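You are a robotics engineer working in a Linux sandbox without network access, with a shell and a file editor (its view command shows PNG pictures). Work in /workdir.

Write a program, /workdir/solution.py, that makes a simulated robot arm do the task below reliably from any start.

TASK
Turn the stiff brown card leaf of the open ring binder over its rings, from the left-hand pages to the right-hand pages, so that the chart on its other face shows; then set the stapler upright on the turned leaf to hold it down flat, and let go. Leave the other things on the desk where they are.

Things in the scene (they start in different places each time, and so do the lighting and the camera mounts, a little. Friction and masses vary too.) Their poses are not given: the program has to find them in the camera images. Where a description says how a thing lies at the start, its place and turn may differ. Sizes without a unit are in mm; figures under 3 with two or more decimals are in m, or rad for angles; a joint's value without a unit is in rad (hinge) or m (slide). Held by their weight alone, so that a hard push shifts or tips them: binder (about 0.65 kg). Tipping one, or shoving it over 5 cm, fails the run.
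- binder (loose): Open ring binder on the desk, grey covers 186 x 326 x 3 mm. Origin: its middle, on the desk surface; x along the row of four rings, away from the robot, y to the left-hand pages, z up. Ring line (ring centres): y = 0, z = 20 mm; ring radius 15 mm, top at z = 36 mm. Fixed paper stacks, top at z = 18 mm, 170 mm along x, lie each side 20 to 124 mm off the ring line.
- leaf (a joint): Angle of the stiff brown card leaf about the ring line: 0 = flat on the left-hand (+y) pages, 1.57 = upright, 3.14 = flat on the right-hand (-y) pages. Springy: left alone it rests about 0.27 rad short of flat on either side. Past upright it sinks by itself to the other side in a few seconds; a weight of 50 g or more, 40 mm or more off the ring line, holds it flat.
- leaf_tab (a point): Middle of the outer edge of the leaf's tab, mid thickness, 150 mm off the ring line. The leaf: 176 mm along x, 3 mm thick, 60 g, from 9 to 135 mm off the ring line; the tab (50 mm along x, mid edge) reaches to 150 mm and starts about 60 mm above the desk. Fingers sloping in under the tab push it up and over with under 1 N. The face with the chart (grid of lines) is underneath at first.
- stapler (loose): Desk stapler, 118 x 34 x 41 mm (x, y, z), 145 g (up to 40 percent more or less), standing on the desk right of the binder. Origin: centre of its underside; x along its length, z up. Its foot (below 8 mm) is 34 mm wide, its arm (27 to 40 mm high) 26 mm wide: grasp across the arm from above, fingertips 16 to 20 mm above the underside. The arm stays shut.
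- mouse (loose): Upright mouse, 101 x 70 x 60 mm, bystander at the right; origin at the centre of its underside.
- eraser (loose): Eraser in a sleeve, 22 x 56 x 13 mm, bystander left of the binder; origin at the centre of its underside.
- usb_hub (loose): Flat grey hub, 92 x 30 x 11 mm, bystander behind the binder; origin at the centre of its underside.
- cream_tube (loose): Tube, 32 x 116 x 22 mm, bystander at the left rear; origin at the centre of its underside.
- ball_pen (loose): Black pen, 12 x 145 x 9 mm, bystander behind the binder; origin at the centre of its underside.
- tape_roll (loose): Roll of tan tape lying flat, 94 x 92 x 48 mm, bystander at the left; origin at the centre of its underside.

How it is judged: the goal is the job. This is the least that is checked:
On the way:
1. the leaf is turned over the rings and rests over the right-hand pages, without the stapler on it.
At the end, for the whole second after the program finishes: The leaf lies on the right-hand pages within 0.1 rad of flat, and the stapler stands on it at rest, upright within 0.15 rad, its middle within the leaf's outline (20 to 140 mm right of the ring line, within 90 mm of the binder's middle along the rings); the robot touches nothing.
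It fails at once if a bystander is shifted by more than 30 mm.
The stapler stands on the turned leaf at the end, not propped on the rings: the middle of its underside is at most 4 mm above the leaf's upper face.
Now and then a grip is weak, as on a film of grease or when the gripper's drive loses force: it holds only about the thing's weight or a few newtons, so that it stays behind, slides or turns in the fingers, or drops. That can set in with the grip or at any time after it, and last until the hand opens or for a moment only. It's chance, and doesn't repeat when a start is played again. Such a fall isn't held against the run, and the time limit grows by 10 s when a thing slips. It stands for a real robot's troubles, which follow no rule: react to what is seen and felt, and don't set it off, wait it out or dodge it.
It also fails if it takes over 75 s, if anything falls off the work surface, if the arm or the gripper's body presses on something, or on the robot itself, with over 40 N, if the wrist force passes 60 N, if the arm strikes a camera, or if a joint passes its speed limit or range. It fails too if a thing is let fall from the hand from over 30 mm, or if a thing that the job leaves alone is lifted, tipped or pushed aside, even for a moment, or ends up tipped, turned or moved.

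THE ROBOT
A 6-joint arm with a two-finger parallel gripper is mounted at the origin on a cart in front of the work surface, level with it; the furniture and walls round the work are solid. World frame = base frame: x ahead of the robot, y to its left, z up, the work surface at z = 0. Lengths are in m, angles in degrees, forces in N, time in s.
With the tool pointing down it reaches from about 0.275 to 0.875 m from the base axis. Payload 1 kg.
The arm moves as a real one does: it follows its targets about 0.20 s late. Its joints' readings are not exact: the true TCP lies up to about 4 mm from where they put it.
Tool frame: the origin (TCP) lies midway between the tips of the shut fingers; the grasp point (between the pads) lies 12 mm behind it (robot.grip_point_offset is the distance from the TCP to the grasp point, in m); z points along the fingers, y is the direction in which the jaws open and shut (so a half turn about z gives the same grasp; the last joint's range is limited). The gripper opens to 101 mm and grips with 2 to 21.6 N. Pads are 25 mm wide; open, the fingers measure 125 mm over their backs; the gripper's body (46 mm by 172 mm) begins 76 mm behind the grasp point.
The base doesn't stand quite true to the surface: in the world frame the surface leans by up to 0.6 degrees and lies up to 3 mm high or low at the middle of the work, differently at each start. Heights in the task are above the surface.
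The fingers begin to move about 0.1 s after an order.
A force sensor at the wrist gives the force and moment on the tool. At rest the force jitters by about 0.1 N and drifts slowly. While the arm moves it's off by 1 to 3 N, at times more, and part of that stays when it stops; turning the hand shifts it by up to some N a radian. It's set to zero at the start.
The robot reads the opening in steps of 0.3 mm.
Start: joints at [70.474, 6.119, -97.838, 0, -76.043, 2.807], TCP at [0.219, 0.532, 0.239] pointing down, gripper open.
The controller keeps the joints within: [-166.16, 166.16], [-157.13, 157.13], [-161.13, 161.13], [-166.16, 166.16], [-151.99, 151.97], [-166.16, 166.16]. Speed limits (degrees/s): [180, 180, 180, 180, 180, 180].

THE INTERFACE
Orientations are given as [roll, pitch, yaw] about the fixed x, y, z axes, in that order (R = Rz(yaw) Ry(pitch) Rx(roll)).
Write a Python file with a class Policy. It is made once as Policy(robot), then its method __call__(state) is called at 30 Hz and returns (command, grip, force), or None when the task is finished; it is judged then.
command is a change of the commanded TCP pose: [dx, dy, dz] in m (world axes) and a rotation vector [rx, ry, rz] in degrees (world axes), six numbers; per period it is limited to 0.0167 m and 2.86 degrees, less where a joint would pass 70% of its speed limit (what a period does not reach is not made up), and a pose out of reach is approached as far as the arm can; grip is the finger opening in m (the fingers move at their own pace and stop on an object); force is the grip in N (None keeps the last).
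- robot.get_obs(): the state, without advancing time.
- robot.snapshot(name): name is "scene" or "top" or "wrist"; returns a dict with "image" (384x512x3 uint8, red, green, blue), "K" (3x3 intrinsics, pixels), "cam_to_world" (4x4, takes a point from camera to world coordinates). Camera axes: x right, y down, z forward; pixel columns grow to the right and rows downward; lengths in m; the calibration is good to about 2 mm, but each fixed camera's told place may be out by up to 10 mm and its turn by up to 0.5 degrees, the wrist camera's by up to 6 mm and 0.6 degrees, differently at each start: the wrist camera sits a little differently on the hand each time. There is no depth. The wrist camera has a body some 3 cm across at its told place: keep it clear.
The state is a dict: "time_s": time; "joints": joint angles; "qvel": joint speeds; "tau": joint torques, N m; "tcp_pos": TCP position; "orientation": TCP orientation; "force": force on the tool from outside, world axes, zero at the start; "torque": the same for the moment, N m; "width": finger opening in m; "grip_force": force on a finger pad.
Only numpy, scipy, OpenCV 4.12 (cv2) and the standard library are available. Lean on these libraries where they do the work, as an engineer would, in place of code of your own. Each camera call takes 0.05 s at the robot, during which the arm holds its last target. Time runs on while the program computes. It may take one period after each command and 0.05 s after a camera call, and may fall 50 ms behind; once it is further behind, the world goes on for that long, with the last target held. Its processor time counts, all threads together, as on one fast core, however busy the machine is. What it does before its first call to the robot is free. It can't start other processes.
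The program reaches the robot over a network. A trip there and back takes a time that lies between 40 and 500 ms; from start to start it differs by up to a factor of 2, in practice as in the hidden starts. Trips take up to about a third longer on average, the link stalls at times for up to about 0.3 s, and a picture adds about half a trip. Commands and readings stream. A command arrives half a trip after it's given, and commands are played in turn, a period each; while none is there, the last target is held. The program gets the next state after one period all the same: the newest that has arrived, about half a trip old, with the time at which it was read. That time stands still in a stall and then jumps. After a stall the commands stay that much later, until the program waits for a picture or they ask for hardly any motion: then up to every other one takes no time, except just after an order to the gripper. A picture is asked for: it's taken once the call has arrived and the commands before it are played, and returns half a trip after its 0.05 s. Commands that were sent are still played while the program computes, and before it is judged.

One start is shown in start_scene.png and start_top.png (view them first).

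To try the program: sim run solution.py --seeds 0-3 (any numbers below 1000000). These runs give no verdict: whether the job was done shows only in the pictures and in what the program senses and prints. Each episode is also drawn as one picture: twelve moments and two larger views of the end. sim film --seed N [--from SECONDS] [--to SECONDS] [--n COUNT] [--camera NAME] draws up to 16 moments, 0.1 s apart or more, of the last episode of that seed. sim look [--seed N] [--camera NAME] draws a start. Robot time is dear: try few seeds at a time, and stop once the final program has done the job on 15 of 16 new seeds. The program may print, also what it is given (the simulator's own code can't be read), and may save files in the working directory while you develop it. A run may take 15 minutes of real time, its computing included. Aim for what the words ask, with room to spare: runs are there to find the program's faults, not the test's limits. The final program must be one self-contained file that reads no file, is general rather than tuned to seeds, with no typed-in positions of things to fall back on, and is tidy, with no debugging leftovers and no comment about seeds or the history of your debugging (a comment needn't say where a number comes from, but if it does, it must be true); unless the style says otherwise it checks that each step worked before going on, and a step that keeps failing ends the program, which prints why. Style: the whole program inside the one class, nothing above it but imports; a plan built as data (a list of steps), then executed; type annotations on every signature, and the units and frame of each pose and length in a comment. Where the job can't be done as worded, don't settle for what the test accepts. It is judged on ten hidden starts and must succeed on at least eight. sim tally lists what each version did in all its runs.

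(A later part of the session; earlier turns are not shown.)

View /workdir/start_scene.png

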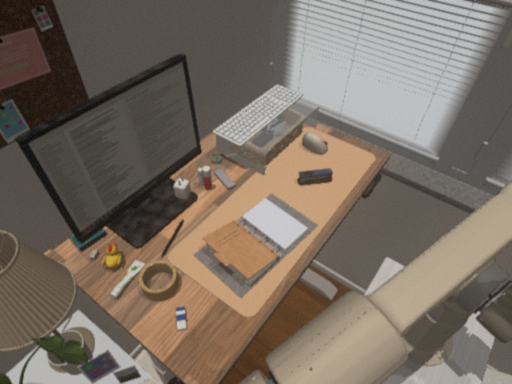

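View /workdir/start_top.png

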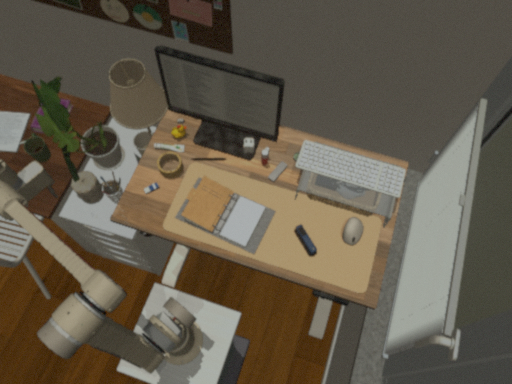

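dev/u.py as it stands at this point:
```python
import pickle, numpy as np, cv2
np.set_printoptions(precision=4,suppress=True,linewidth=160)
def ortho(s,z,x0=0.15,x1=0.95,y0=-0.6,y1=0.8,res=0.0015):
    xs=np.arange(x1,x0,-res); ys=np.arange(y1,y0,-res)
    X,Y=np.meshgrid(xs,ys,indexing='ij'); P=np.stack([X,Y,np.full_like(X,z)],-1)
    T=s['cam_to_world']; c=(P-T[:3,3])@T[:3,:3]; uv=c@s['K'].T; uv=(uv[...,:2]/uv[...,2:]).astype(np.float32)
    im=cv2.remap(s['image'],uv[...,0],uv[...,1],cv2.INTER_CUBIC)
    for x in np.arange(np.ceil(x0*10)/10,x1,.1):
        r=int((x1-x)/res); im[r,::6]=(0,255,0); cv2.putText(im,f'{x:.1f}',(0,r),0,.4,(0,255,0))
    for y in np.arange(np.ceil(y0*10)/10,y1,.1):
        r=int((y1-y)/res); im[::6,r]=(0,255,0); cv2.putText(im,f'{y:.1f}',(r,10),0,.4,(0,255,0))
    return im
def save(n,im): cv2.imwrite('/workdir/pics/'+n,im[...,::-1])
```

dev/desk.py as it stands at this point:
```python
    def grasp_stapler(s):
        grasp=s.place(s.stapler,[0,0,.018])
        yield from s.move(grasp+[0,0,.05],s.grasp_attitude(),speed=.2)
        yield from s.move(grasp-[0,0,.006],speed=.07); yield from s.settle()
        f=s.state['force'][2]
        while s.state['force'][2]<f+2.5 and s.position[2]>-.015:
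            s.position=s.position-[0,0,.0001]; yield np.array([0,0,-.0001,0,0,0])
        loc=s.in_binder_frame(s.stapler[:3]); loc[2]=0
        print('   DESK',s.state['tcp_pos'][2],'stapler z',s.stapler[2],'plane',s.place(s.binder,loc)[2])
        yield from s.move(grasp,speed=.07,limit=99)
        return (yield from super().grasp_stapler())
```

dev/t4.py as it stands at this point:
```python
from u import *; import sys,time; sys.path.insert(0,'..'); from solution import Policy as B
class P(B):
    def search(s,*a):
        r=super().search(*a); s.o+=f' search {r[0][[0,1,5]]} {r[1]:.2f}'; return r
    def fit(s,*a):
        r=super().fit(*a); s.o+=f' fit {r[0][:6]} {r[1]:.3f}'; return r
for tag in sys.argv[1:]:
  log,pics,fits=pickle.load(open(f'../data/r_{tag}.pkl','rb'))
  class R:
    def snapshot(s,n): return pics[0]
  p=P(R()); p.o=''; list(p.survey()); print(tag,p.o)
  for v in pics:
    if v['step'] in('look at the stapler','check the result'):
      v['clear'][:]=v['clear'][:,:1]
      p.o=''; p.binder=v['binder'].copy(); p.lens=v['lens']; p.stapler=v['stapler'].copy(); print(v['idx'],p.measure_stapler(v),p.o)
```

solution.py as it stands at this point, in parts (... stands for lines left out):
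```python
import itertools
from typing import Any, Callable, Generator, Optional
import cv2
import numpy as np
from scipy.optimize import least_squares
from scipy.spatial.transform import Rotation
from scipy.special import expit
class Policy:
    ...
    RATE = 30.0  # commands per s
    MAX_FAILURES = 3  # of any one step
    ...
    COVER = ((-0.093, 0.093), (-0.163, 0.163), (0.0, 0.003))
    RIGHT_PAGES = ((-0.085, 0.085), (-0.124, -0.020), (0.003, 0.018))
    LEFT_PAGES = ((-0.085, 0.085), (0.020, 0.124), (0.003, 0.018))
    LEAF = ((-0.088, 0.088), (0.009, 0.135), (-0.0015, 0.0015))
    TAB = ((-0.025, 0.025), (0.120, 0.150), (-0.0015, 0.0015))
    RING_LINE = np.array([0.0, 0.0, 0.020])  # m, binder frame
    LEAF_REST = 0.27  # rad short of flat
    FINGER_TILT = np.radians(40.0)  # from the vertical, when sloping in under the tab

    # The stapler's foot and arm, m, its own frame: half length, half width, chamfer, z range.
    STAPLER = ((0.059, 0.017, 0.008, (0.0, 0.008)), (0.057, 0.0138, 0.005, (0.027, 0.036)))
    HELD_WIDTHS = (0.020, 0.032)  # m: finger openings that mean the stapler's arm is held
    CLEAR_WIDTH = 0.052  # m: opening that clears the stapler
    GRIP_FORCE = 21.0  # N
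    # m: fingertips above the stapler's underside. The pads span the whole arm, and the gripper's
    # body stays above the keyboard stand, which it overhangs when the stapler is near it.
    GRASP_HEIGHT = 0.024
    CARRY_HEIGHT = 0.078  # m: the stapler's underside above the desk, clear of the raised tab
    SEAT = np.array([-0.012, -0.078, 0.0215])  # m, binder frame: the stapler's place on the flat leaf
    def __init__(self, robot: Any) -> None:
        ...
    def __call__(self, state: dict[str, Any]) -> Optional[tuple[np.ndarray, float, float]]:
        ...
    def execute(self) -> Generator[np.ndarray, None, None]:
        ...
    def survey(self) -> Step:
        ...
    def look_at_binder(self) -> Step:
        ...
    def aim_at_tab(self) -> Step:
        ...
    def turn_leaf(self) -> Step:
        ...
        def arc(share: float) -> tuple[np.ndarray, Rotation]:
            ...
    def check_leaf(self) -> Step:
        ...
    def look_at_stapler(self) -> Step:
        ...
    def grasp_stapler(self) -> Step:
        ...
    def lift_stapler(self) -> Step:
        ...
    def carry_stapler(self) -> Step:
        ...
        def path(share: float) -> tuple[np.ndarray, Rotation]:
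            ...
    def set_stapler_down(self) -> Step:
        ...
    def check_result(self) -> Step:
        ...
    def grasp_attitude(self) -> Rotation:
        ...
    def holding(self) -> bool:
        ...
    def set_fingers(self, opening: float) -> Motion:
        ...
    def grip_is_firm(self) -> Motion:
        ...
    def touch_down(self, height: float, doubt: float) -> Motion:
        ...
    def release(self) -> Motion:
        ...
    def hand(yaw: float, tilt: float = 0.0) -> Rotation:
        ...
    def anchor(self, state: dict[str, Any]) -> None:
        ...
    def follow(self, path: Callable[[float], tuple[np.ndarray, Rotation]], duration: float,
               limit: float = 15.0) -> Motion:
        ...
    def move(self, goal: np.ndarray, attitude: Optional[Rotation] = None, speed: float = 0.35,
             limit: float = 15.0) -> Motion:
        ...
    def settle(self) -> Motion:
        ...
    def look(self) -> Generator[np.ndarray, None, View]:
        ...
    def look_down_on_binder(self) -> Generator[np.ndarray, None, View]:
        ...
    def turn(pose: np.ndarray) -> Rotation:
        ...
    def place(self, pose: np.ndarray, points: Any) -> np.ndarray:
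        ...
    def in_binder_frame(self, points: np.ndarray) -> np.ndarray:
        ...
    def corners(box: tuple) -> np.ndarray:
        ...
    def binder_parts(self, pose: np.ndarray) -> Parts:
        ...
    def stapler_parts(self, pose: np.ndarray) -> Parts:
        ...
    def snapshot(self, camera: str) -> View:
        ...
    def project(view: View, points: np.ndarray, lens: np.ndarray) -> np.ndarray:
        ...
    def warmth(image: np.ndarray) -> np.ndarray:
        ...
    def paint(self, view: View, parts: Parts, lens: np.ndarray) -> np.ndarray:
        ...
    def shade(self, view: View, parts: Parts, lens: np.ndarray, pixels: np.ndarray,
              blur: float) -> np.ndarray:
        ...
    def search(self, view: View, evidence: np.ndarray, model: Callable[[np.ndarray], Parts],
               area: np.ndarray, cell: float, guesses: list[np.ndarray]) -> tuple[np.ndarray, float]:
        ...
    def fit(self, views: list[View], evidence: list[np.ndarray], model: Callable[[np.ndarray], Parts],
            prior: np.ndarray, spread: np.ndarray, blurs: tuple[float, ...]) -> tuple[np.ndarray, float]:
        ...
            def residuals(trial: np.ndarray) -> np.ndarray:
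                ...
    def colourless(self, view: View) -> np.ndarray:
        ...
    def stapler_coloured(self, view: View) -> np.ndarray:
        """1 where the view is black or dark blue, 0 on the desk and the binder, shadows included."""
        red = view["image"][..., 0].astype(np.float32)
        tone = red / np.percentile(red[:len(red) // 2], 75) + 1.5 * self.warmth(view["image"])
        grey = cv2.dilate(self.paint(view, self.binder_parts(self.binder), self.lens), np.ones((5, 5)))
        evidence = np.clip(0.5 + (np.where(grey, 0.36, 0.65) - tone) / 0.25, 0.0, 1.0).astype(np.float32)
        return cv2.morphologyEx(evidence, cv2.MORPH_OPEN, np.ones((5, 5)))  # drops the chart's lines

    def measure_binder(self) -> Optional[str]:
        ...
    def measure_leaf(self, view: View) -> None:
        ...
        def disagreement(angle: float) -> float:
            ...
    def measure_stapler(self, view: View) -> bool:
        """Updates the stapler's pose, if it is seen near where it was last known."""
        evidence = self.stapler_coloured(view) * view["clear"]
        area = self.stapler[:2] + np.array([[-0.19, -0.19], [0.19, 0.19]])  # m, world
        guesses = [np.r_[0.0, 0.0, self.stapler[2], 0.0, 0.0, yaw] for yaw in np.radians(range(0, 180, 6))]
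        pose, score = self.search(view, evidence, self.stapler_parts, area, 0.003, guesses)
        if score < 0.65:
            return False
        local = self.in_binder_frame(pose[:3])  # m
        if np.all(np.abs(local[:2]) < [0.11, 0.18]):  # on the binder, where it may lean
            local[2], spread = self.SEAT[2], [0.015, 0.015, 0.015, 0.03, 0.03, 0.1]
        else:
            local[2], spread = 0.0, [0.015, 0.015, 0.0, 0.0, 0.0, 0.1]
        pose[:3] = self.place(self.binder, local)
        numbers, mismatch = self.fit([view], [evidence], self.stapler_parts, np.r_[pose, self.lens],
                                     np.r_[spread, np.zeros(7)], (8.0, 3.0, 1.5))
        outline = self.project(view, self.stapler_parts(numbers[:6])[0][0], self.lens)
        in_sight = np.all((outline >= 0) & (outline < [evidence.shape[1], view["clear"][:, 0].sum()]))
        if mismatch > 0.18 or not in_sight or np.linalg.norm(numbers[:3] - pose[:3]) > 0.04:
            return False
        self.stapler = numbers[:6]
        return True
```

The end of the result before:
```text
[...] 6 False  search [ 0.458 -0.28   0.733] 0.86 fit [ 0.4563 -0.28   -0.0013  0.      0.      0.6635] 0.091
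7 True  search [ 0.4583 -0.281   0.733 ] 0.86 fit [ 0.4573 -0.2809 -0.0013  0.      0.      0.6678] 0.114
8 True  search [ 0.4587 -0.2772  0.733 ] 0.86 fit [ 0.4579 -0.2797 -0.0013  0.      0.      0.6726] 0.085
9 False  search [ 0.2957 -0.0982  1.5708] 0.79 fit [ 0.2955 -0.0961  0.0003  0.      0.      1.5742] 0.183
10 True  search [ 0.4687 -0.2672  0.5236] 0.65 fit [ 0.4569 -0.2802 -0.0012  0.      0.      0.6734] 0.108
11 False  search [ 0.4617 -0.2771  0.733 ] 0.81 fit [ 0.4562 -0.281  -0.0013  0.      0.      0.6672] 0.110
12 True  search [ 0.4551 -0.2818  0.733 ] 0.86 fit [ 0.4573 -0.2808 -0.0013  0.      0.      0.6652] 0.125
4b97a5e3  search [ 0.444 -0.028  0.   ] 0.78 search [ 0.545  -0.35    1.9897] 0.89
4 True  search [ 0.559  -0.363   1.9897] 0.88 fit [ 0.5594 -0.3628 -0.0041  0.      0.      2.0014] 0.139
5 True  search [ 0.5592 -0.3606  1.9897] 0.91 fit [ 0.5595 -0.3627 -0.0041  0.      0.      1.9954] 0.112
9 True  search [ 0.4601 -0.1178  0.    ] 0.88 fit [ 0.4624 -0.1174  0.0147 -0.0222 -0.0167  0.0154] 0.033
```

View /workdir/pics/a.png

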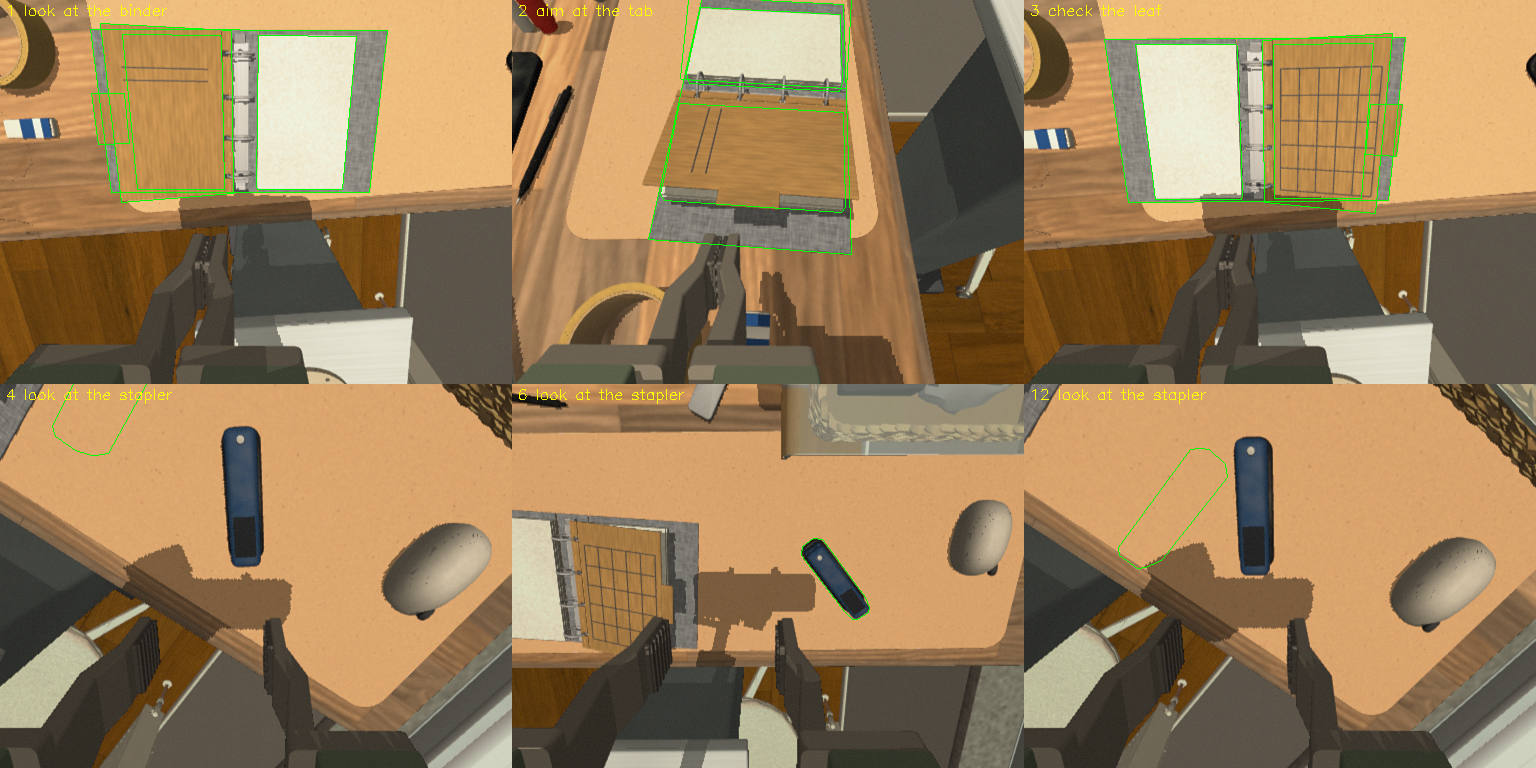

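```bash
cd /workdir; cat solution.py dev/wrap.py dev/desk.py | sed 's/grasp=s.place(s.stapler,\[0,0,.018\])/grasp=s.place(s.stapler,[0,0,.014])/' > dev/run.py; sim run dev/run.py --seeds 1,17
```

```text
seed 1: ran (32.42 s, 0.82 s of it while the program computed)
  peaks (forces smoothed over 0.04 s; joint_speed as a share of its limit): {'wrist_N': 1.73, 'joint_speed': 0.68}
  printed:
       search [0.5    0.024  0.     0.     0.     0.2094 0.27  ] 0.82
       search [ 0.541  -0.259   0.      0.      0.      1.7802] 0.9
    [0.0] survey the desk: dF 0.0 w 0.1007 j [ 70.   7. -98.   0. -76.   3.]
    tag 3c4963ab
       fit [ 0.5078  0.0151 -0.      0.0042  0.0019  0.2609  0.2638] 0.028
    [0.0] look at the binder: dF 3.9 w 0.0005 j [   5.  -11. -113.   -0.  -77.   -7.]
       fit [ 0.5102  0.0135 -0.0007  0.0035  0.0082  0.2558  0.2712 -0.0035  0.0021  0.0018 -0.001   0.002  -0.0047 -0.0111] 0.047
    [4.1] aim at the tab: dF 3.1 w 0.0005 j [  46.   15. -110.  -34.  -80.  135.]
    [7.3] turn the leaf: dF 2.1 w 0.0005 j [  19.   10. -122.  -47.  -61.  122.]
       fit [0.5102 0.0135 0.0006 0.0035 0.0082 0.2571 2.8549] 0.033
    [14.5] check the leaf: dF 2.9 w 0.0005 j [   4.   -8. -112.   -0.  -76.  -11.]
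       search [ 0.552  -0.269   0.      0.      0.      1.7802] 0.83
       fit [ 0.5528 -0.2682 -0.0015  0.      0.      1.8017] 0.204
       search [ 0.555  -0.266   0.      0.      0.      1.7802] 0.76
       fit [ 0.5536 -0.2676 -0.0015  0.      0.      1.8455] 0.204
       search [ 0.552  -0.269   0.      0.      0.      1.7802] 0.76
       fit [ 0.5538 -0.2675 -0.0015  0.      0.      1.8362] 0.201
    [17.1] look at the stapler: dF 3.6 w 0.0519 j [-19.   4. -95.  -0. -80.  59.]
    22.3 s: 'look at the stapler' failed: the stapler is not seen standing
       search [ 0.552  -0.269   0.      0.      0.      1.7802] 0.83
       fit [ 0.5526 -0.2684 -0.0015  0.      0.      1.8078] 0.195
       search [ 0.555  -0.266   0.      0.      0.      1.7802] 0.76
       fit [ 0.5531 -0.2678 -0.0015  0.      0.      1.8369] 0.192
       search [ 0.552  -0.269   0.      0.      0.      1.7802] 0.76
       fit [ 0.5544 -0.2674 -0.0015  0.      0.      1.8163] 0.211
    [22.3] look at the stapler: dF 3.2 w 0.0519 j [-19.   4. -95.  -0. -80.  59.]
    26.3 s: 'look at the stapler' failed: the stapler is not seen standing
       search [ 0.552  -0.269   0.      0.      0.      1.7802] 0.83
       fit [ 0.5526 -0.2684 -0.0015  0.      0.      1.8102] 0.209
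       search [ 0.555  -0.266   0.      0.      0.      1.7802] 0.76
       fit [ 0.5529 -0.2678 -0.0015  0.      0.      1.8263] 0.204
       search [ 0.552  -0.269   0.      0.      0.      1.7802] 0.76
       fit [ 0.5544 -0.2674 -0.0015  0.      0.      1.8176] 0.213
    [26.3] look at the stapler: dF 2.9 w 0.0519 j [-19.   4. -95.  -0. -80.  59.]
    30.6 s: 'look at the stapler' failed: the stapler is not seen standing
    Giving up: 'look at the stapler' failed 3 times.
seed 17: ran (39.53 s, 0.78 s of it while the program computed)
  peaks (forces smoothed over 0.04 s; joint_speed as a share of its limit): {'wrist_N': 7.77, 'joint_speed': 0.57}
  printed:
       search [ 0.432   0.072   0.      0.      0.     -0.0698  0.27  ] 0.83
       search [ 0.443  -0.277   0.      0.      0.      0.6283] 0.92
    [0.0] survey the desk: dF 0.0 w 0.1007 j [ 70.   6. -99.   0. -76.   3.]
    tag d898ec05
       fit [ 0.4507  0.0674  0.0017  0.0043  0.0002 -0.0725  0.2671] 0.031
    [0.0] look at the binder: dF 5.1 w 0.0005 j [  16.  -20. -121.   -0.  -79.   20.]
       fit [ 0.4479  0.0707  0.0015  0.0081  0.0012 -0.0762  0.261   0.0008 -0.002  -0.0016  0.0015  0.0032 -0.0016 -0.0034] 0.046
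    [3.7] aim at the tab: dF 2.3 w 0.0005 j [ 47.  26. -96. -26. -90. 144.]
    [6.6] turn the leaf: dF 2.5 w 0.0005 j [  28.    8. -122.  -36.  -75.  135.]
       fit [ 0.4481  0.0708  0.0021  0.0081  0.0012 -0.0735  2.841 ] 0.037
    [13.7] check the leaf: dF 2.2 w 0.0005 j [  14.  -17. -119.   -0.  -78.   18.]
       search [ 0.457 -0.281  0.     0.     0.     0.733] 0.86
       fit [ 0.4568 -0.281  -0.0013  0.      0.      0.6676] 0.131
    [16.2] look at the stapler: dF 3.5 w 0.0519 j [ -34.    0. -113.    0.  -67.  -70.]
       DESK -0.0020931942694361935 stapler z -0.0013476721899789428 plane -0.001347556517661491
    [18.7] grasp the stapler: dF 6.0 w 0.0260 j [ -29.   15. -113.   -0.  -52.  -67.]
       firm True
    [27.8] lift the stapler: dF 3.8 w 0.0260 j [ -29.    8. -111.   -0.  -61.  -67.]
    [29.5] carry the stapler: dF 3.2 w 0.0260 j [  -1.   -8. -126.    0.  -61.   -5.]
       firm True
       touch True exp 0.0464 got 0.0472
    [31.3] set the stapler down: dF 10.6 w 0.0519 j [   3.   -4. -127.   -0.  -57.    7.]
       search [ 0.4292 -0.0042  0.0224  0.      0.      3.0369] 0.93
       fit [ 0.4299 -0.0058  0.0194  0.0422  0.0157  3.0676] 0.037
       fit [ 0.4481  0.0709  0.0018  0.0081  0.0012 -0.0749  3.1385] 0.029
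    [36.5] check the result: dF 2.8 w 0.0519 j [  14.  -17. -119.    0.  -78.   18.]
    37.8 s: done.
seed 1 drawn, picture: /workdir/pics/film_9_1.png
seed 17 drawn, picture: /workdir/pics/film_9_17.png
2 run
```

```bash
cd /workdir/dev; python3 -c "
from u import *; import sys; sys.path.insert(0,'..'); from solution import Policy
P=Policy(None)
log,pics,fits=pickle.load(open('../data/r_3c4963ab.pkl','rb'))
rows=[]
for k in (4,5):
  v=pics[k];P.binder=v['binder'];P.lens=v['lens'];e=P.stapler_coloured(v)
  x=[f for f in fits if f[0]==[k]][0][2]
  im=v['image'].copy(); e=np.repeat((e*255).astype(np.uint8)[...,None],3,2)
  cv2.polylines(e,[cv2.convexHull(np.round(P.project(v,P.stapler_parts(x[:6])[0][0],P.lens)).astype(np.int32))],True,(0,255,0),1)
  rows.append(np.hstack([im[:240,100:400],e[:240,100:400]]))
  print(np.percentile(im[:192,:,0],75))
save('a.png',cv2.resize(np.vstack(rows),None,fx=2.5,fy=2.5))
im=pics[4]['image']; print(np.c_[im[110,195:265:2],P.warmth(im)[110,195:265:2]])
"
```

View /workdir/pics/a.png

```text
207.0
225.0
[[205.     153.     104.       0.3166]
 [ 56.      58.      71.      -0.0935]
 [ 70.      73.      86.      -0.0769]
 [ 73.      73.      86.      -0.0769]
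 [ 76.      79.      88.      -0.0508]
 [ 78.      79.      89.      -0.0562]
 [ 76.      78.      88.      -0.0568]
 [ 76.      80.      89.      -0.0503]
 [ 80.      79.      91.      -0.0608]
 [ 81.      81.      90.      -0.0497]
 [ 77.      79.      90.      -0.0615]
 [ 78.      79.      90.      -0.0615]
 [ 83.      81.      93.      -0.0538]
 [ 72.      76.      84.      -0.0471]
 [ 64.      66.      75.      -0.0596]
 [ 61.      58.      67.      -0.0435]
 [ 60.      48.      41.       0.1712]
 [ 63.      48.      41.       0.193 ]
 [ 67.      53.      42.       0.2101]
 [ 56.      43.      29.       0.2842]
 [201.     152.     106.       0.2997]
 [203.     152.     106.       0.3041]
 [201.     150.     104.       0.3079]
 [202.     153.     105.       0.306 ]
 [204.     153.     107.       0.3022]
 [204.     152.     103.       0.3186]
 [207.     154.     107.       0.3086]
 [201.     151.     102.       0.3163]
 [209.     157.     107.       0.3129]
 [209.     157.     105.       0.321 ]
 [206.     155.     106.       0.3106]
 [204.     153.     105.       0.3103]
 [206.     154.     105.       0.3146]
 [206.     153.     106.       0.3106]
 [205.     152.     103.       0.3208]]
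```

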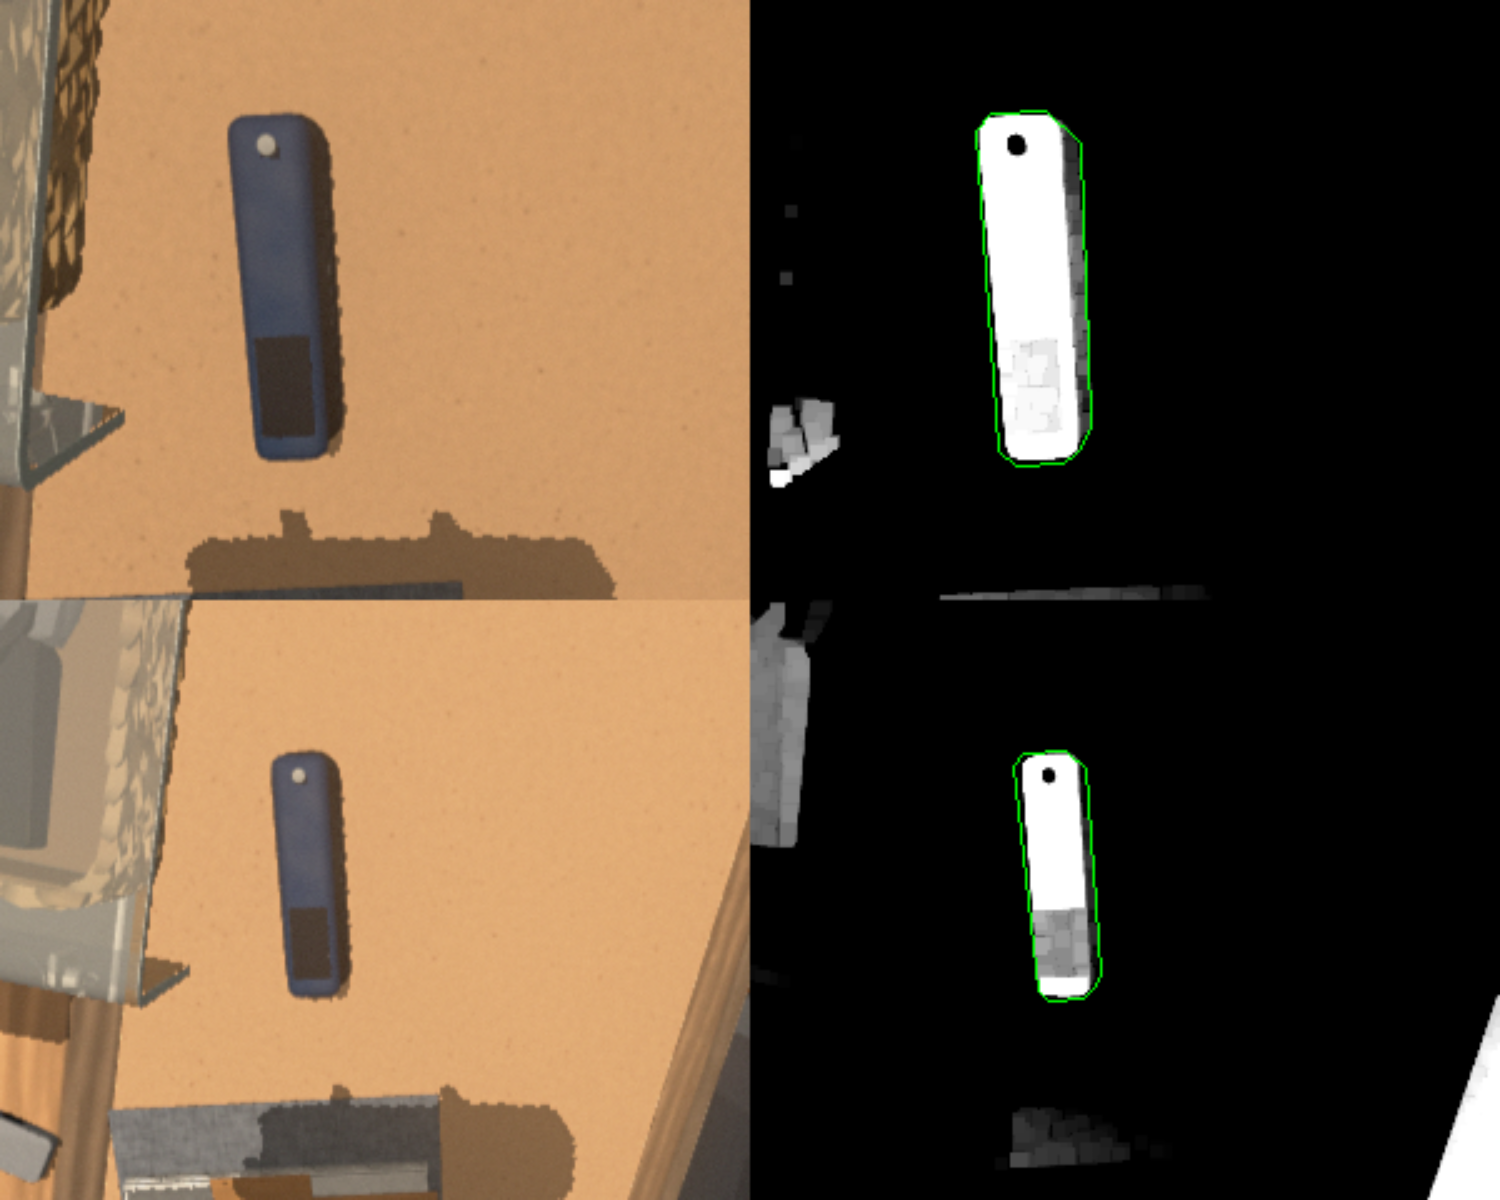

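```bash
cd /workdir; python3 - <<'E'
s=open('solution.py').read()
i=s.index('        red = view["image"][..., 0].astype(np.float32)\n'); j=s.index('        return cv2.morphologyEx(evidence, cv2.MORPH_OPEN')
s=s[:i]+'''        red, warmth = view["image"][..., 0].astype(np.float32), self.warmth(view["image"])
        red, warmth = (each / max(np.percentile(each[:len(each) // 2], 75), 0.1) for each in (red, warmth))
        on_grey = cv2.dilate(self.paint(view, self.binder_parts(self.binder), self.lens), np.ones((5, 5)))
        margin = np.where(on_grey, 0.33 - red - 0.5 * np.minimum(warmth, 0.0), 0.83 - red - 0.5 * warmth)
        evidence = np.clip(0.5 + margin / 0.25, 0.0, 1.0).astype(np.float32)
'''+s[j:]
s=s.replace('''        in_sight = np.all((outline >= 0) & (outline < [evidence.shape[1], view["clear"][:, 0].sum()]))
        if mismatch > 0.18 or''','''        in_sight = np.all((outline > 3) & (outline + 3 < [evidence.shape[1], view["clear"][:, 0].sum()]))
        if mismatch > 0.25 or''')
open('solution.py','w').write(s)
E
cd dev; cat > t5.py <<'E'
from u import *; import sys; sys.path.insert(0,'..'); from solution import Policy
P=Policy(None)
def slab(l,w,c,z): return [(sx*a,sy*b,zz) for sx in(-1,1) for sy in(-1,1) for a,b in((l,w-c),(l-c,w)) for zz in z]
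def model(p): return [(P.place(p,slab(p[6],p[7],p[8],(0,.008))+slab(p[9],p[10],p[11],(.027,p[12]))),1)]
for tag,ks,g in (('64872f68',range(5,10),(.465,-.291,1.9)),('64872f68',range(5,8),(.465,-.291,1.9)),('3c4963ab',(4,5,6),(.553,-.268,1.8)),('4b97a5e3',(4,5),(.56,-.362,2)),('d898ec05',(4,),(.457,-.281,.667))):
  log,pics,fits=pickle.load(open(f'../data/r_{tag}.pkl','rb'))
  V=[pics[k] for k in ks]; P.binder=V[0]['binder'].copy(); P.binder[6]=2.87; P.lens=V[0]['lens']
  l=P.in_binder_frame(np.r_[g[:2],0]); l[2]=0; z=P.place(P.binder,l)[2]
  E=[P.stapler_coloured(v) for v in V]
  prior=np.r_[g[:2],z,0,0,g[2],.059,.017,.008,.056,.013,.005,.035,P.lens]
  x,r=P.fit(V,E,model,prior,np.r_[.02,.02,0,0,0,.1,[.001]*6,0,np.zeros(7)],(4,1.5,1.5)); print(tag,x[:13],r)
E
python3 t5.py
```

```text
64872f68 [ 0.4652 -0.2912 -0.0022  0.      0.      1.8993  0.0596  0.0161  0.0084  0.0562  0.0131  0.005   0.035 ] 0.11277894451702031
64872f68 [ 0.4656 -0.2918 -0.0022  0.      0.      1.8955  0.0582  0.0159  0.0088  0.0561  0.0133  0.0046  0.035 ] 0.05726128712248326
3c4963ab [ 0.5533 -0.2684 -0.0015  0.      0.      1.817   0.0587  0.0162  0.0077  0.0562  0.0123  0.0043  0.035 ] 0.06218093154414927
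4b97a5e3 [ 0.5601 -0.3627 -0.0041  0.      0.      1.9975  0.0591  0.0164  0.0077  0.0562  0.0127  0.0041  0.035 ] 0.041835732866386754
d898ec05 [ 0.4572 -0.2807 -0.0013  0.      0.      0.6693  0.0594  0.0166  0.0076  0.0561  0.0129  0.0044  0.035 ] 0.03441463879216757
```

```bash
cd /workdir; sed -i 's/STAPLER = ((0.059, 0.017, 0.008, (0.0, 0.008)), (0.057, 0.0138, 0.005, (0.027, 0.036)))/STAPLER = ((0.059, 0.0165, 0.008, (0.0, 0.008)), (0.056, 0.013, 0.0045, (0.027, 0.035)))/' solution.py; cat solution.py dev/wrap.py > dev/run.py; sim run dev/run.py --seeds 13,20,24,25 | grep -v "^ *search"
```

```text
seed 13: ran (34.41 s, 0.62 s of it while the program computed)
  peaks (forces smoothed over 0.04 s; joint_speed as a share of its limit): {'wrist_N': 38.55, 'joint_speed': 0.56}
  printed:
    [0.0] survey the desk: dF 0.0 w 0.1007 j [ 70.   7. -99.   0. -76.   3.]
    tag 74454828
       fit [ 0.5479  0.0871  0.0007  0.0003  0.0006 -0.1274  0.2337] 0.032
    [0.0] look at the binder: dF 3.5 w 0.0005 j [  15.   -1. -104.   -1.  -76.   23.]
       fit [ 0.5471  0.0929 -0.001   0.0011  0.0077 -0.132   0.2466  0.003  -0.0001 -0.0003  0.0017  0.007  -0.0022  0.0029] 0.041
    [3.9] aim at the tab: dF 2.9 w 0.0005 j [ 42.  38. -79. -29. -92. 138.]
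    [6.8] turn the leaf: dF 1.7 w 0.0005 j [  25.   20. -108.  -37.  -74.  133.]
       fit [ 0.5472  0.093   0.0001  0.0011  0.0077 -0.1316  2.8477] 0.037
    [14.0] check the leaf: dF 2.6 w 0.0005 j [  14.   -2. -106.   -0.  -76.   22.]
       fit [ 0.5816 -0.3096 -0.002   0.      0.      1.4348] 0.044
    [16.5] look at the stapler: dF 3.7 w 0.0519 j [-21.  20. -90.  -0. -70.  81.]
    [19.4] grasp the stapler: dF 34.6 w 0.0519 j [-25.  24. -92.   1. -63.  72.]
    21.1 s: 'grasp the stapler' failed: the fingers met something on the way down
       fit [ 0.5815 -0.3102 -0.0021  0.      0.      1.4396] 0.065
       fit [ 0.5816 -0.3096 -0.002   0.      0.      1.4365] 0.028
       fit [ 0.5815 -0.3095 -0.002   0.      0.      1.4337] 0.047
    [21.1] look at the stapler: dF 32.5 w 0.0519 j [-21.  18. -92.  -0. -70.  76.]
    [25.2] grasp the stapler: dF 39.0 w 0.0519 j [-25.  24. -92.   1. -64.  72.]
    26.9 s: 'grasp the stapler' failed: the fingers met something on the way down
       fit [ 0.5815 -0.3101 -0.0021  0.      0.      1.4384] 0.076
       fit [ 0.5816 -0.3096 -0.002   0.      0.      1.4372] 0.026
       fit [ 0.5815 -0.3095 -0.002   0.      0.      1.4344] 0.043
    [26.9] look at the stapler: dF 41.0 w 0.0519 j [-21.  18. -92.  -0. -70.  76.]
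    [31.2] grasp the stapler: dF 37.6 w 0.0519 j [-25.  24. -92.   1. -64.  72.]
    32.9 s: 'grasp the stapler' failed: the fingers met something on the way down
    Giving up: 'grasp the stapler' failed 3 times.
seed 20: ran (38.79 s, 0.69 s of it while the program computed)
  peaks (forces smoothed over 0.04 s; joint_speed as a share of its limit): {'wrist_N': 10.17, 'joint_speed': 0.61}
  printed:
    [0.0] survey the desk: dF 0.0 w 0.1007 j [ 70.   6. -98.   0. -76.   3.]
    tag 85976c51
       fit [0.4929 0.0485 0.0001 0.0008 0.0002 0.0212 0.289 ] 0.028
    [0.0] look at the binder: dF 3.5 w 0.0005 j [   9.  -12. -115.   -0.  -77.    9.]
       fit [ 0.4945  0.0497 -0.0009 -0.0004  0.0008  0.0213  0.2843  0.0005  0.0013  0.0006 -0.0013  0.0006 -0.0001 -0.0048] 0.045
    [3.3] aim at the tab: dF 3.5 w 0.0005 j [ 44.  26. -96. -28. -88. 142.]
    [6.3] turn the leaf: dF 2.7 w 0.0005 j [  23.   13. -117.  -39.  -72.  132.]
       fit [ 0.4945  0.0496 -0.0001 -0.0004  0.0008  0.0212  2.8395] 0.032
    [13.8] check the leaf: dF 3.2 w 0.0005 j [  10.  -11. -114.   -0.  -77.    9.]
       fit [ 0.5156 -0.2496 -0.0008  0.      0.      2.132 ] 0.026
       fit [ 0.516  -0.25   -0.0008  0.      0.      2.1334] 0.055
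    [16.4] look at the stapler: dF 3.3 w 0.0519 j [ -20.    4. -109.   -0.  -67.   38.]
    [21.8] grasp the stapler: dF 2.1 w 0.0260 j [ -23.   19. -108.   -0.  -53.   35.]
       firm True
    [25.4] lift the stapler: dF 3.5 w 0.0260 j [ -23.   13. -106.    0.  -61.   35.]
    [27.3] carry the stapler: dF 3.5 w 0.0260 j [  -5.    1. -119.    0.  -60.   13.]
       firm True
       touch True exp 0.0446 got 0.0435
    [29.2] set the stapler down: dF 10.8 w 0.0519 j [  -0.    6. -120.    0.  -54.   -1.]
       fit [ 0.484  -0.0272  0.0185  0.0199  0.0142  0.0228] 0.027
       fit [ 0.4946  0.0497 -0.0005 -0.0004  0.0008  0.0211  3.1383] 0.034
    [35.3] check the result: dF 2.8 w 0.0519 j [  10.  -11. -114.    0.  -77.    8.]
    36.9 s: done.
seed 24: ran (34.35 s, 0.72 s of it while the program computed)
  peaks (forces smoothed over 0.04 s; joint_speed as a share of its limit): {'wrist_N': 7.37, 'joint_speed': 0.65}
  printed:
    [0.0] survey the desk: dF 0.0 w 0.1007 j [ 70.   6. -99.   0. -76.   3.]
    tag 4b97a5e3
       fit [ 0.4645 -0.0357 -0.0015  0.0083 -0.003   0.0142  0.3082] 0.033
    [0.0] look at the binder: dF 4.1 w 0.0005 j [   1.  -19. -120.   -0.  -78.    1.]
       fit [ 0.46   -0.0383 -0.0008  0.0086 -0.0004  0.0095  0.2962 -0.0038 -0.0039  0.0022  0.0061 -0.0016 -0.0038 -0.0073] 0.054
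    [4.2] aim at the tab: dF 3.2 w 0.0005 j [  40.   17. -108.  -30.  -84.  140.]
    [7.1] turn the leaf: dF 2.1 w 0.0005 j [  15.    5. -126.  -43.  -67.  127.]
       fit [ 0.46   -0.0383  0.0005  0.0086 -0.0004  0.0103  2.8555] 0.034
    [14.2] check the leaf: dF 3.2 w 0.0005 j [  -2.  -16. -119.   -0.  -78.   -2.]
       fit [ 0.5605 -0.363  -0.0036  0.      0.      1.9993] 0.049
    [16.7] look at the stapler: dF 3.0 w 0.0519 j [-27.  14. -98.  -0. -68.  38.]
    [18.9] grasp the stapler: dF 2.0 w 0.0260 j [-31.  30. -92.   0. -57.  35.]
       firm True
    [22.4] lift the stapler: dF 3.7 w 0.0260 j [-31.  25. -90.   0. -65.  35.]
    [23.9] carry the stapler: dF 3.9 w 0.0260 j [ -14.   -1. -120.    0.  -60.   -3.]
       firm True
       touch True exp 0.0440 got 0.0454
    [25.9] set the stapler down: dF 8.7 w 0.0519 j [ -11.    1. -123.    0.  -56.  -12.]
       fit [ 0.4502 -0.1162  0.0183  0.0007 -0.0086  0.0159] 0.032
       fit [ 0.46   -0.0381  0.      0.0086 -0.0004  0.0103  3.1407] 0.025
    [31.3] check the result: dF 3.4 w 0.0519 j [  -2.  -16. -119.    0.  -78.   -2.]
    32.6 s: done.
seed 25: ran (60.75 s, 0.62 s of it while the program computed)
  peaks (forces smoothed over 0.04 s; joint_speed as a share of its limit): {'wrist_N': 7.7, 'joint_speed': 0.68}
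  printed:
    [0.0] survey the desk: dF 0.0 w 0.1007 j [ 70.   6. -99.   0. -76.   3.]
    tag c0755e46
       fit [ 0.4725 -0.0843  0.0001  0.0043  0.0017 -0.0636  0.2452] 0.037
    [0.0] look at the binder: dF 4.1 w 0.0005 j [  -7.  -16. -118.   -0.  -78.   -3.]
       fit [ 0.4729 -0.0874 -0.0009 -0.0011  0.0093 -0.0686  0.2489 -0.0035  0.0019  0.002   0.0024 -0.0014 -0.0051  0.0088] 0.045
    [4.5] aim at the tab: dF 3.2 w 0.0005 j [  35.   16. -109.  -32.  -82.  137.]
    [7.4] turn the leaf: dF 2.0 w 0.0005 j [   8.    6. -126.  -45.  -64.  124.]
       fit [ 0.4729 -0.0876  0.0001 -0.0011  0.0093 -0.0674  2.855 ] 0.038
    [14.6] check the leaf: dF 2.9 w 0.0005 j [  -7.  -13. -116.   -0.  -77.   -3.]
       fit [ 0.5432 -0.3967 -0.0014  0.      0.      0.2068] 0.052
    [17.1] look at the stapler: dF 3.4 w 0.0519 j [-38.  17. -94.   0. -69. -50.]
    [19.4] grasp the stapler: dF 1.5 w 0.0260 j [-34.  31. -91.  -0. -58. -46.]
       firm False
       touch True exp 0.0226 got 0.0226
    [22.7] lift the stapler: dF 5.7 w 0.0519 j [-34.  28. -91.  -0. -61. -46.]
    31.9 s: 'lift the stapler' failed: the stapler slipped
       fit [ 0.5444 -0.3974 -0.0014  0.      0.      0.2037] 0.059
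    [31.9] look at the stapler: dF 3.7 w 0.0519 j [-37.  18. -92.  -0. -69. -49.]
    [33.0] grasp the stapler: dF 2.5 w 0.0260 j [-34.  31. -91.  -0. -58. -45.]
       firm False
       touch True exp 0.0226 got 0.0234
    [36.4] lift the stapler: dF 6.7 w 0.0519 j [-34.  28. -90.  -0. -62. -45.]
    45.4 s: 'lift the stapler' failed: the stapler slipped
       fit [ 0.5455 -0.3982 -0.0014  0.      0.      0.1996] 0.061
    [45.4] look at the stapler: dF 2.7 w 0.0519 j [-37.  18. -92.  -0. -69. -49.]
    [46.5] grasp the stapler: dF 1.8 w 0.0260 j [-34.  31. -91.  -0. -58. -45.]
       firm False
       touch True exp 0.0226 got 0.0232
    [49.9] lift the stapler: dF 7.9 w 0.0519 j [-34.  29. -90.  -0. -61. -45.]
    59.2 s: 'lift the stapler' failed: the stapler slipped
    Giving up: 'lift the stapler' failed 3 times.
seed 13 drawn, picture: /workdir/pics/film_13_13.png
seed 20 drawn, picture: /workdir/pics/film_13_20.png
seed 24 drawn, picture: /workdir/pics/film_13_24.png
seed 25 drawn, picture: /workdir/pics/film_13_25.png
4 run
```

```bash
cd /workdir/dev; python3 -c "
from u import *
ims=[]
for t,ks in (('74454828',(4,6)),('85976c51',(4,)),('c0755e46',(4,5,6))):
  log,pics,fits=pickle.load(open(f'../data/r_{t}.pkl','rb')); ims+=[pics[k]['image'] for k in ks]
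save('a.png',np.vstack([np.hstack(ims[:3]),np.hstack(ims[3:])]))
log,pics,fits=pickle.load(open('../data/r_74454828.pkl','rb'))
for st,p,o,s in log[::2]:
  if 20<st['time_s']<21.6: print(round(st['time_s'],2),st['tcp_pos'],round(p[2],4),st['force'],st['torque'])
"; cd ..; sim film --seed 13 --from 20.4 --to 21.2 --n 4 --camera wrist
```

View /workdir/pics/a.png

View /workdir/pics/film_13_13.png

```text
20.05 [ 0.6022 -0.2616  0.1599] 0.1242 [0.6859 0.76   0.2019] [ 0.0008  0.0112 -0.0289]
20.1 [ 0.6025 -0.2626  0.1593] 0.1132 [ 0.4891 -0.1826  0.0408] [ 0.0074  0.0077 -0.0332]
20.18 [ 0.6023 -0.2649  0.1563] 0.1024 [ 0.1473 -0.5561  1.0683] [ 0.0106  0.0049 -0.026 ]
20.26 [ 0.6003 -0.269   0.1485] 0.0924 [-0.051   0.5004  1.1545] [ 0.0106 -0.0019 -0.0328]
20.3 [ 0.5987 -0.2715  0.143 ] 0.0839 [-0.4643  0.1488  0.0481] [ 0.0059  0.0047 -0.0327]
20.39 [ 0.5951 -0.2783  0.1293] 0.0774 [ 0.9241 -1.0007 -0.7118] [-0.0023  0.0119 -0.0334]
20.46 [ 0.5924 -0.284   0.1188] 0.0733 [ 1.8167 -0.217  -0.6982] [-0.0049  0.0111 -0.0312]
20.52 [ 0.5898 -0.2898  0.1083] 0.072 [ 2.3946  0.1927 -0.4138] [-0.0155  0.0138 -0.0304]
20.59 [ 0.5873 -0.2952  0.0983] 0.0715 [ 2.5069 -0.3745 -1.4558] [-0.0212  0.0108 -0.0297]
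20.66 [ 0.5883 -0.3014  0.0946] 0.0703 [ 1.6003 -1.2286  0.9183] [-0.1395 -0.0129 -0.005 ]
20.73 [ 0.589  -0.3026  0.0942] 0.0707 [-2.4492  6.7236 17.9574] [1.3297 0.1277 0.1394]
20.78 [ 0.589  -0.3028  0.0942] 0.0739 [-5.3034  9.8755 23.6069] [1.918  0.4637 0.193 ]
20.84 [ 0.589  -0.303   0.0941] 0.0796 [-6.2104 12.3432 26.1574] [2.3063 0.5401 0.2399]
20.92 [ 0.589  -0.3031  0.0941] 0.0864 [-7.5238 13.6715 29.0651] [2.5866 0.766  0.2622]
20.98 [ 0.589  -0.3032  0.0941] 0.0928 [-8.3222 14.0451 30.3223] [2.6482 0.9066 0.2541]
21.06 [ 0.5889 -0.3032  0.0941] 0.0974 [-8.3402 14.2089 29.9789] [2.6736 0.8873 0.2655]
21.12 [ 0.5889 -0.3032  0.0941] 0.099 [-7.0383 13.1356 26.6448] [2.5122 0.714  0.2431]
21.16 [ 0.589  -0.3032  0.0941] 0.1025 [-5.1359 12.3612 22.8764] [2.3335 0.4972 0.255 ]
21.24 [ 0.5889 -0.3033  0.0942] 0.1122 [-0.9131 10.0342 13.6867] [ 1.8541 -0.0831  0.2397]
21.32 [ 0.5888 -0.3039  0.0942] 0.1122 [3.4047 6.8929 4.966 ] [ 1.1065 -0.5219  0.161 ]
21.39 [ 0.5851 -0.3082  0.0945] 0.1122 [ 1.8651 -0.5148  2.0979] [ 0.1108 -0.2355 -0.0063]
21.46 [ 0.5803 -0.3098  0.095 ] 0.1122 [ 0.2098 -0.5797 -1.2031] [-0.0995  0.0829 -0.0315]
21.51 [ 0.5793 -0.3077  0.0963] 0.1122 [ 0.6119 -1.2442 -2.1019] [-0.0484  0.0315 -0.0373]
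21.51 [ 0.5793 -0.3077  0.0963] 0.1122 [ 0.6119 -1.2442 -2.1019] [-0.0484  0.0315 -0.0373]
21.51 [ 0.5793 -0.3077  0.0963] 0.1122 [ 0.6119 -1.2442 -2.1019] [-0.0484  0.0315 -0.0373]
21.51 [ 0.5793 -0.3077  0.0963] 0.1122 [ 0.6119 -1.2442 -2.1019] [-0.0484  0.0315 -0.0373]
picture: /workdir/pics/part_2_13.png
```

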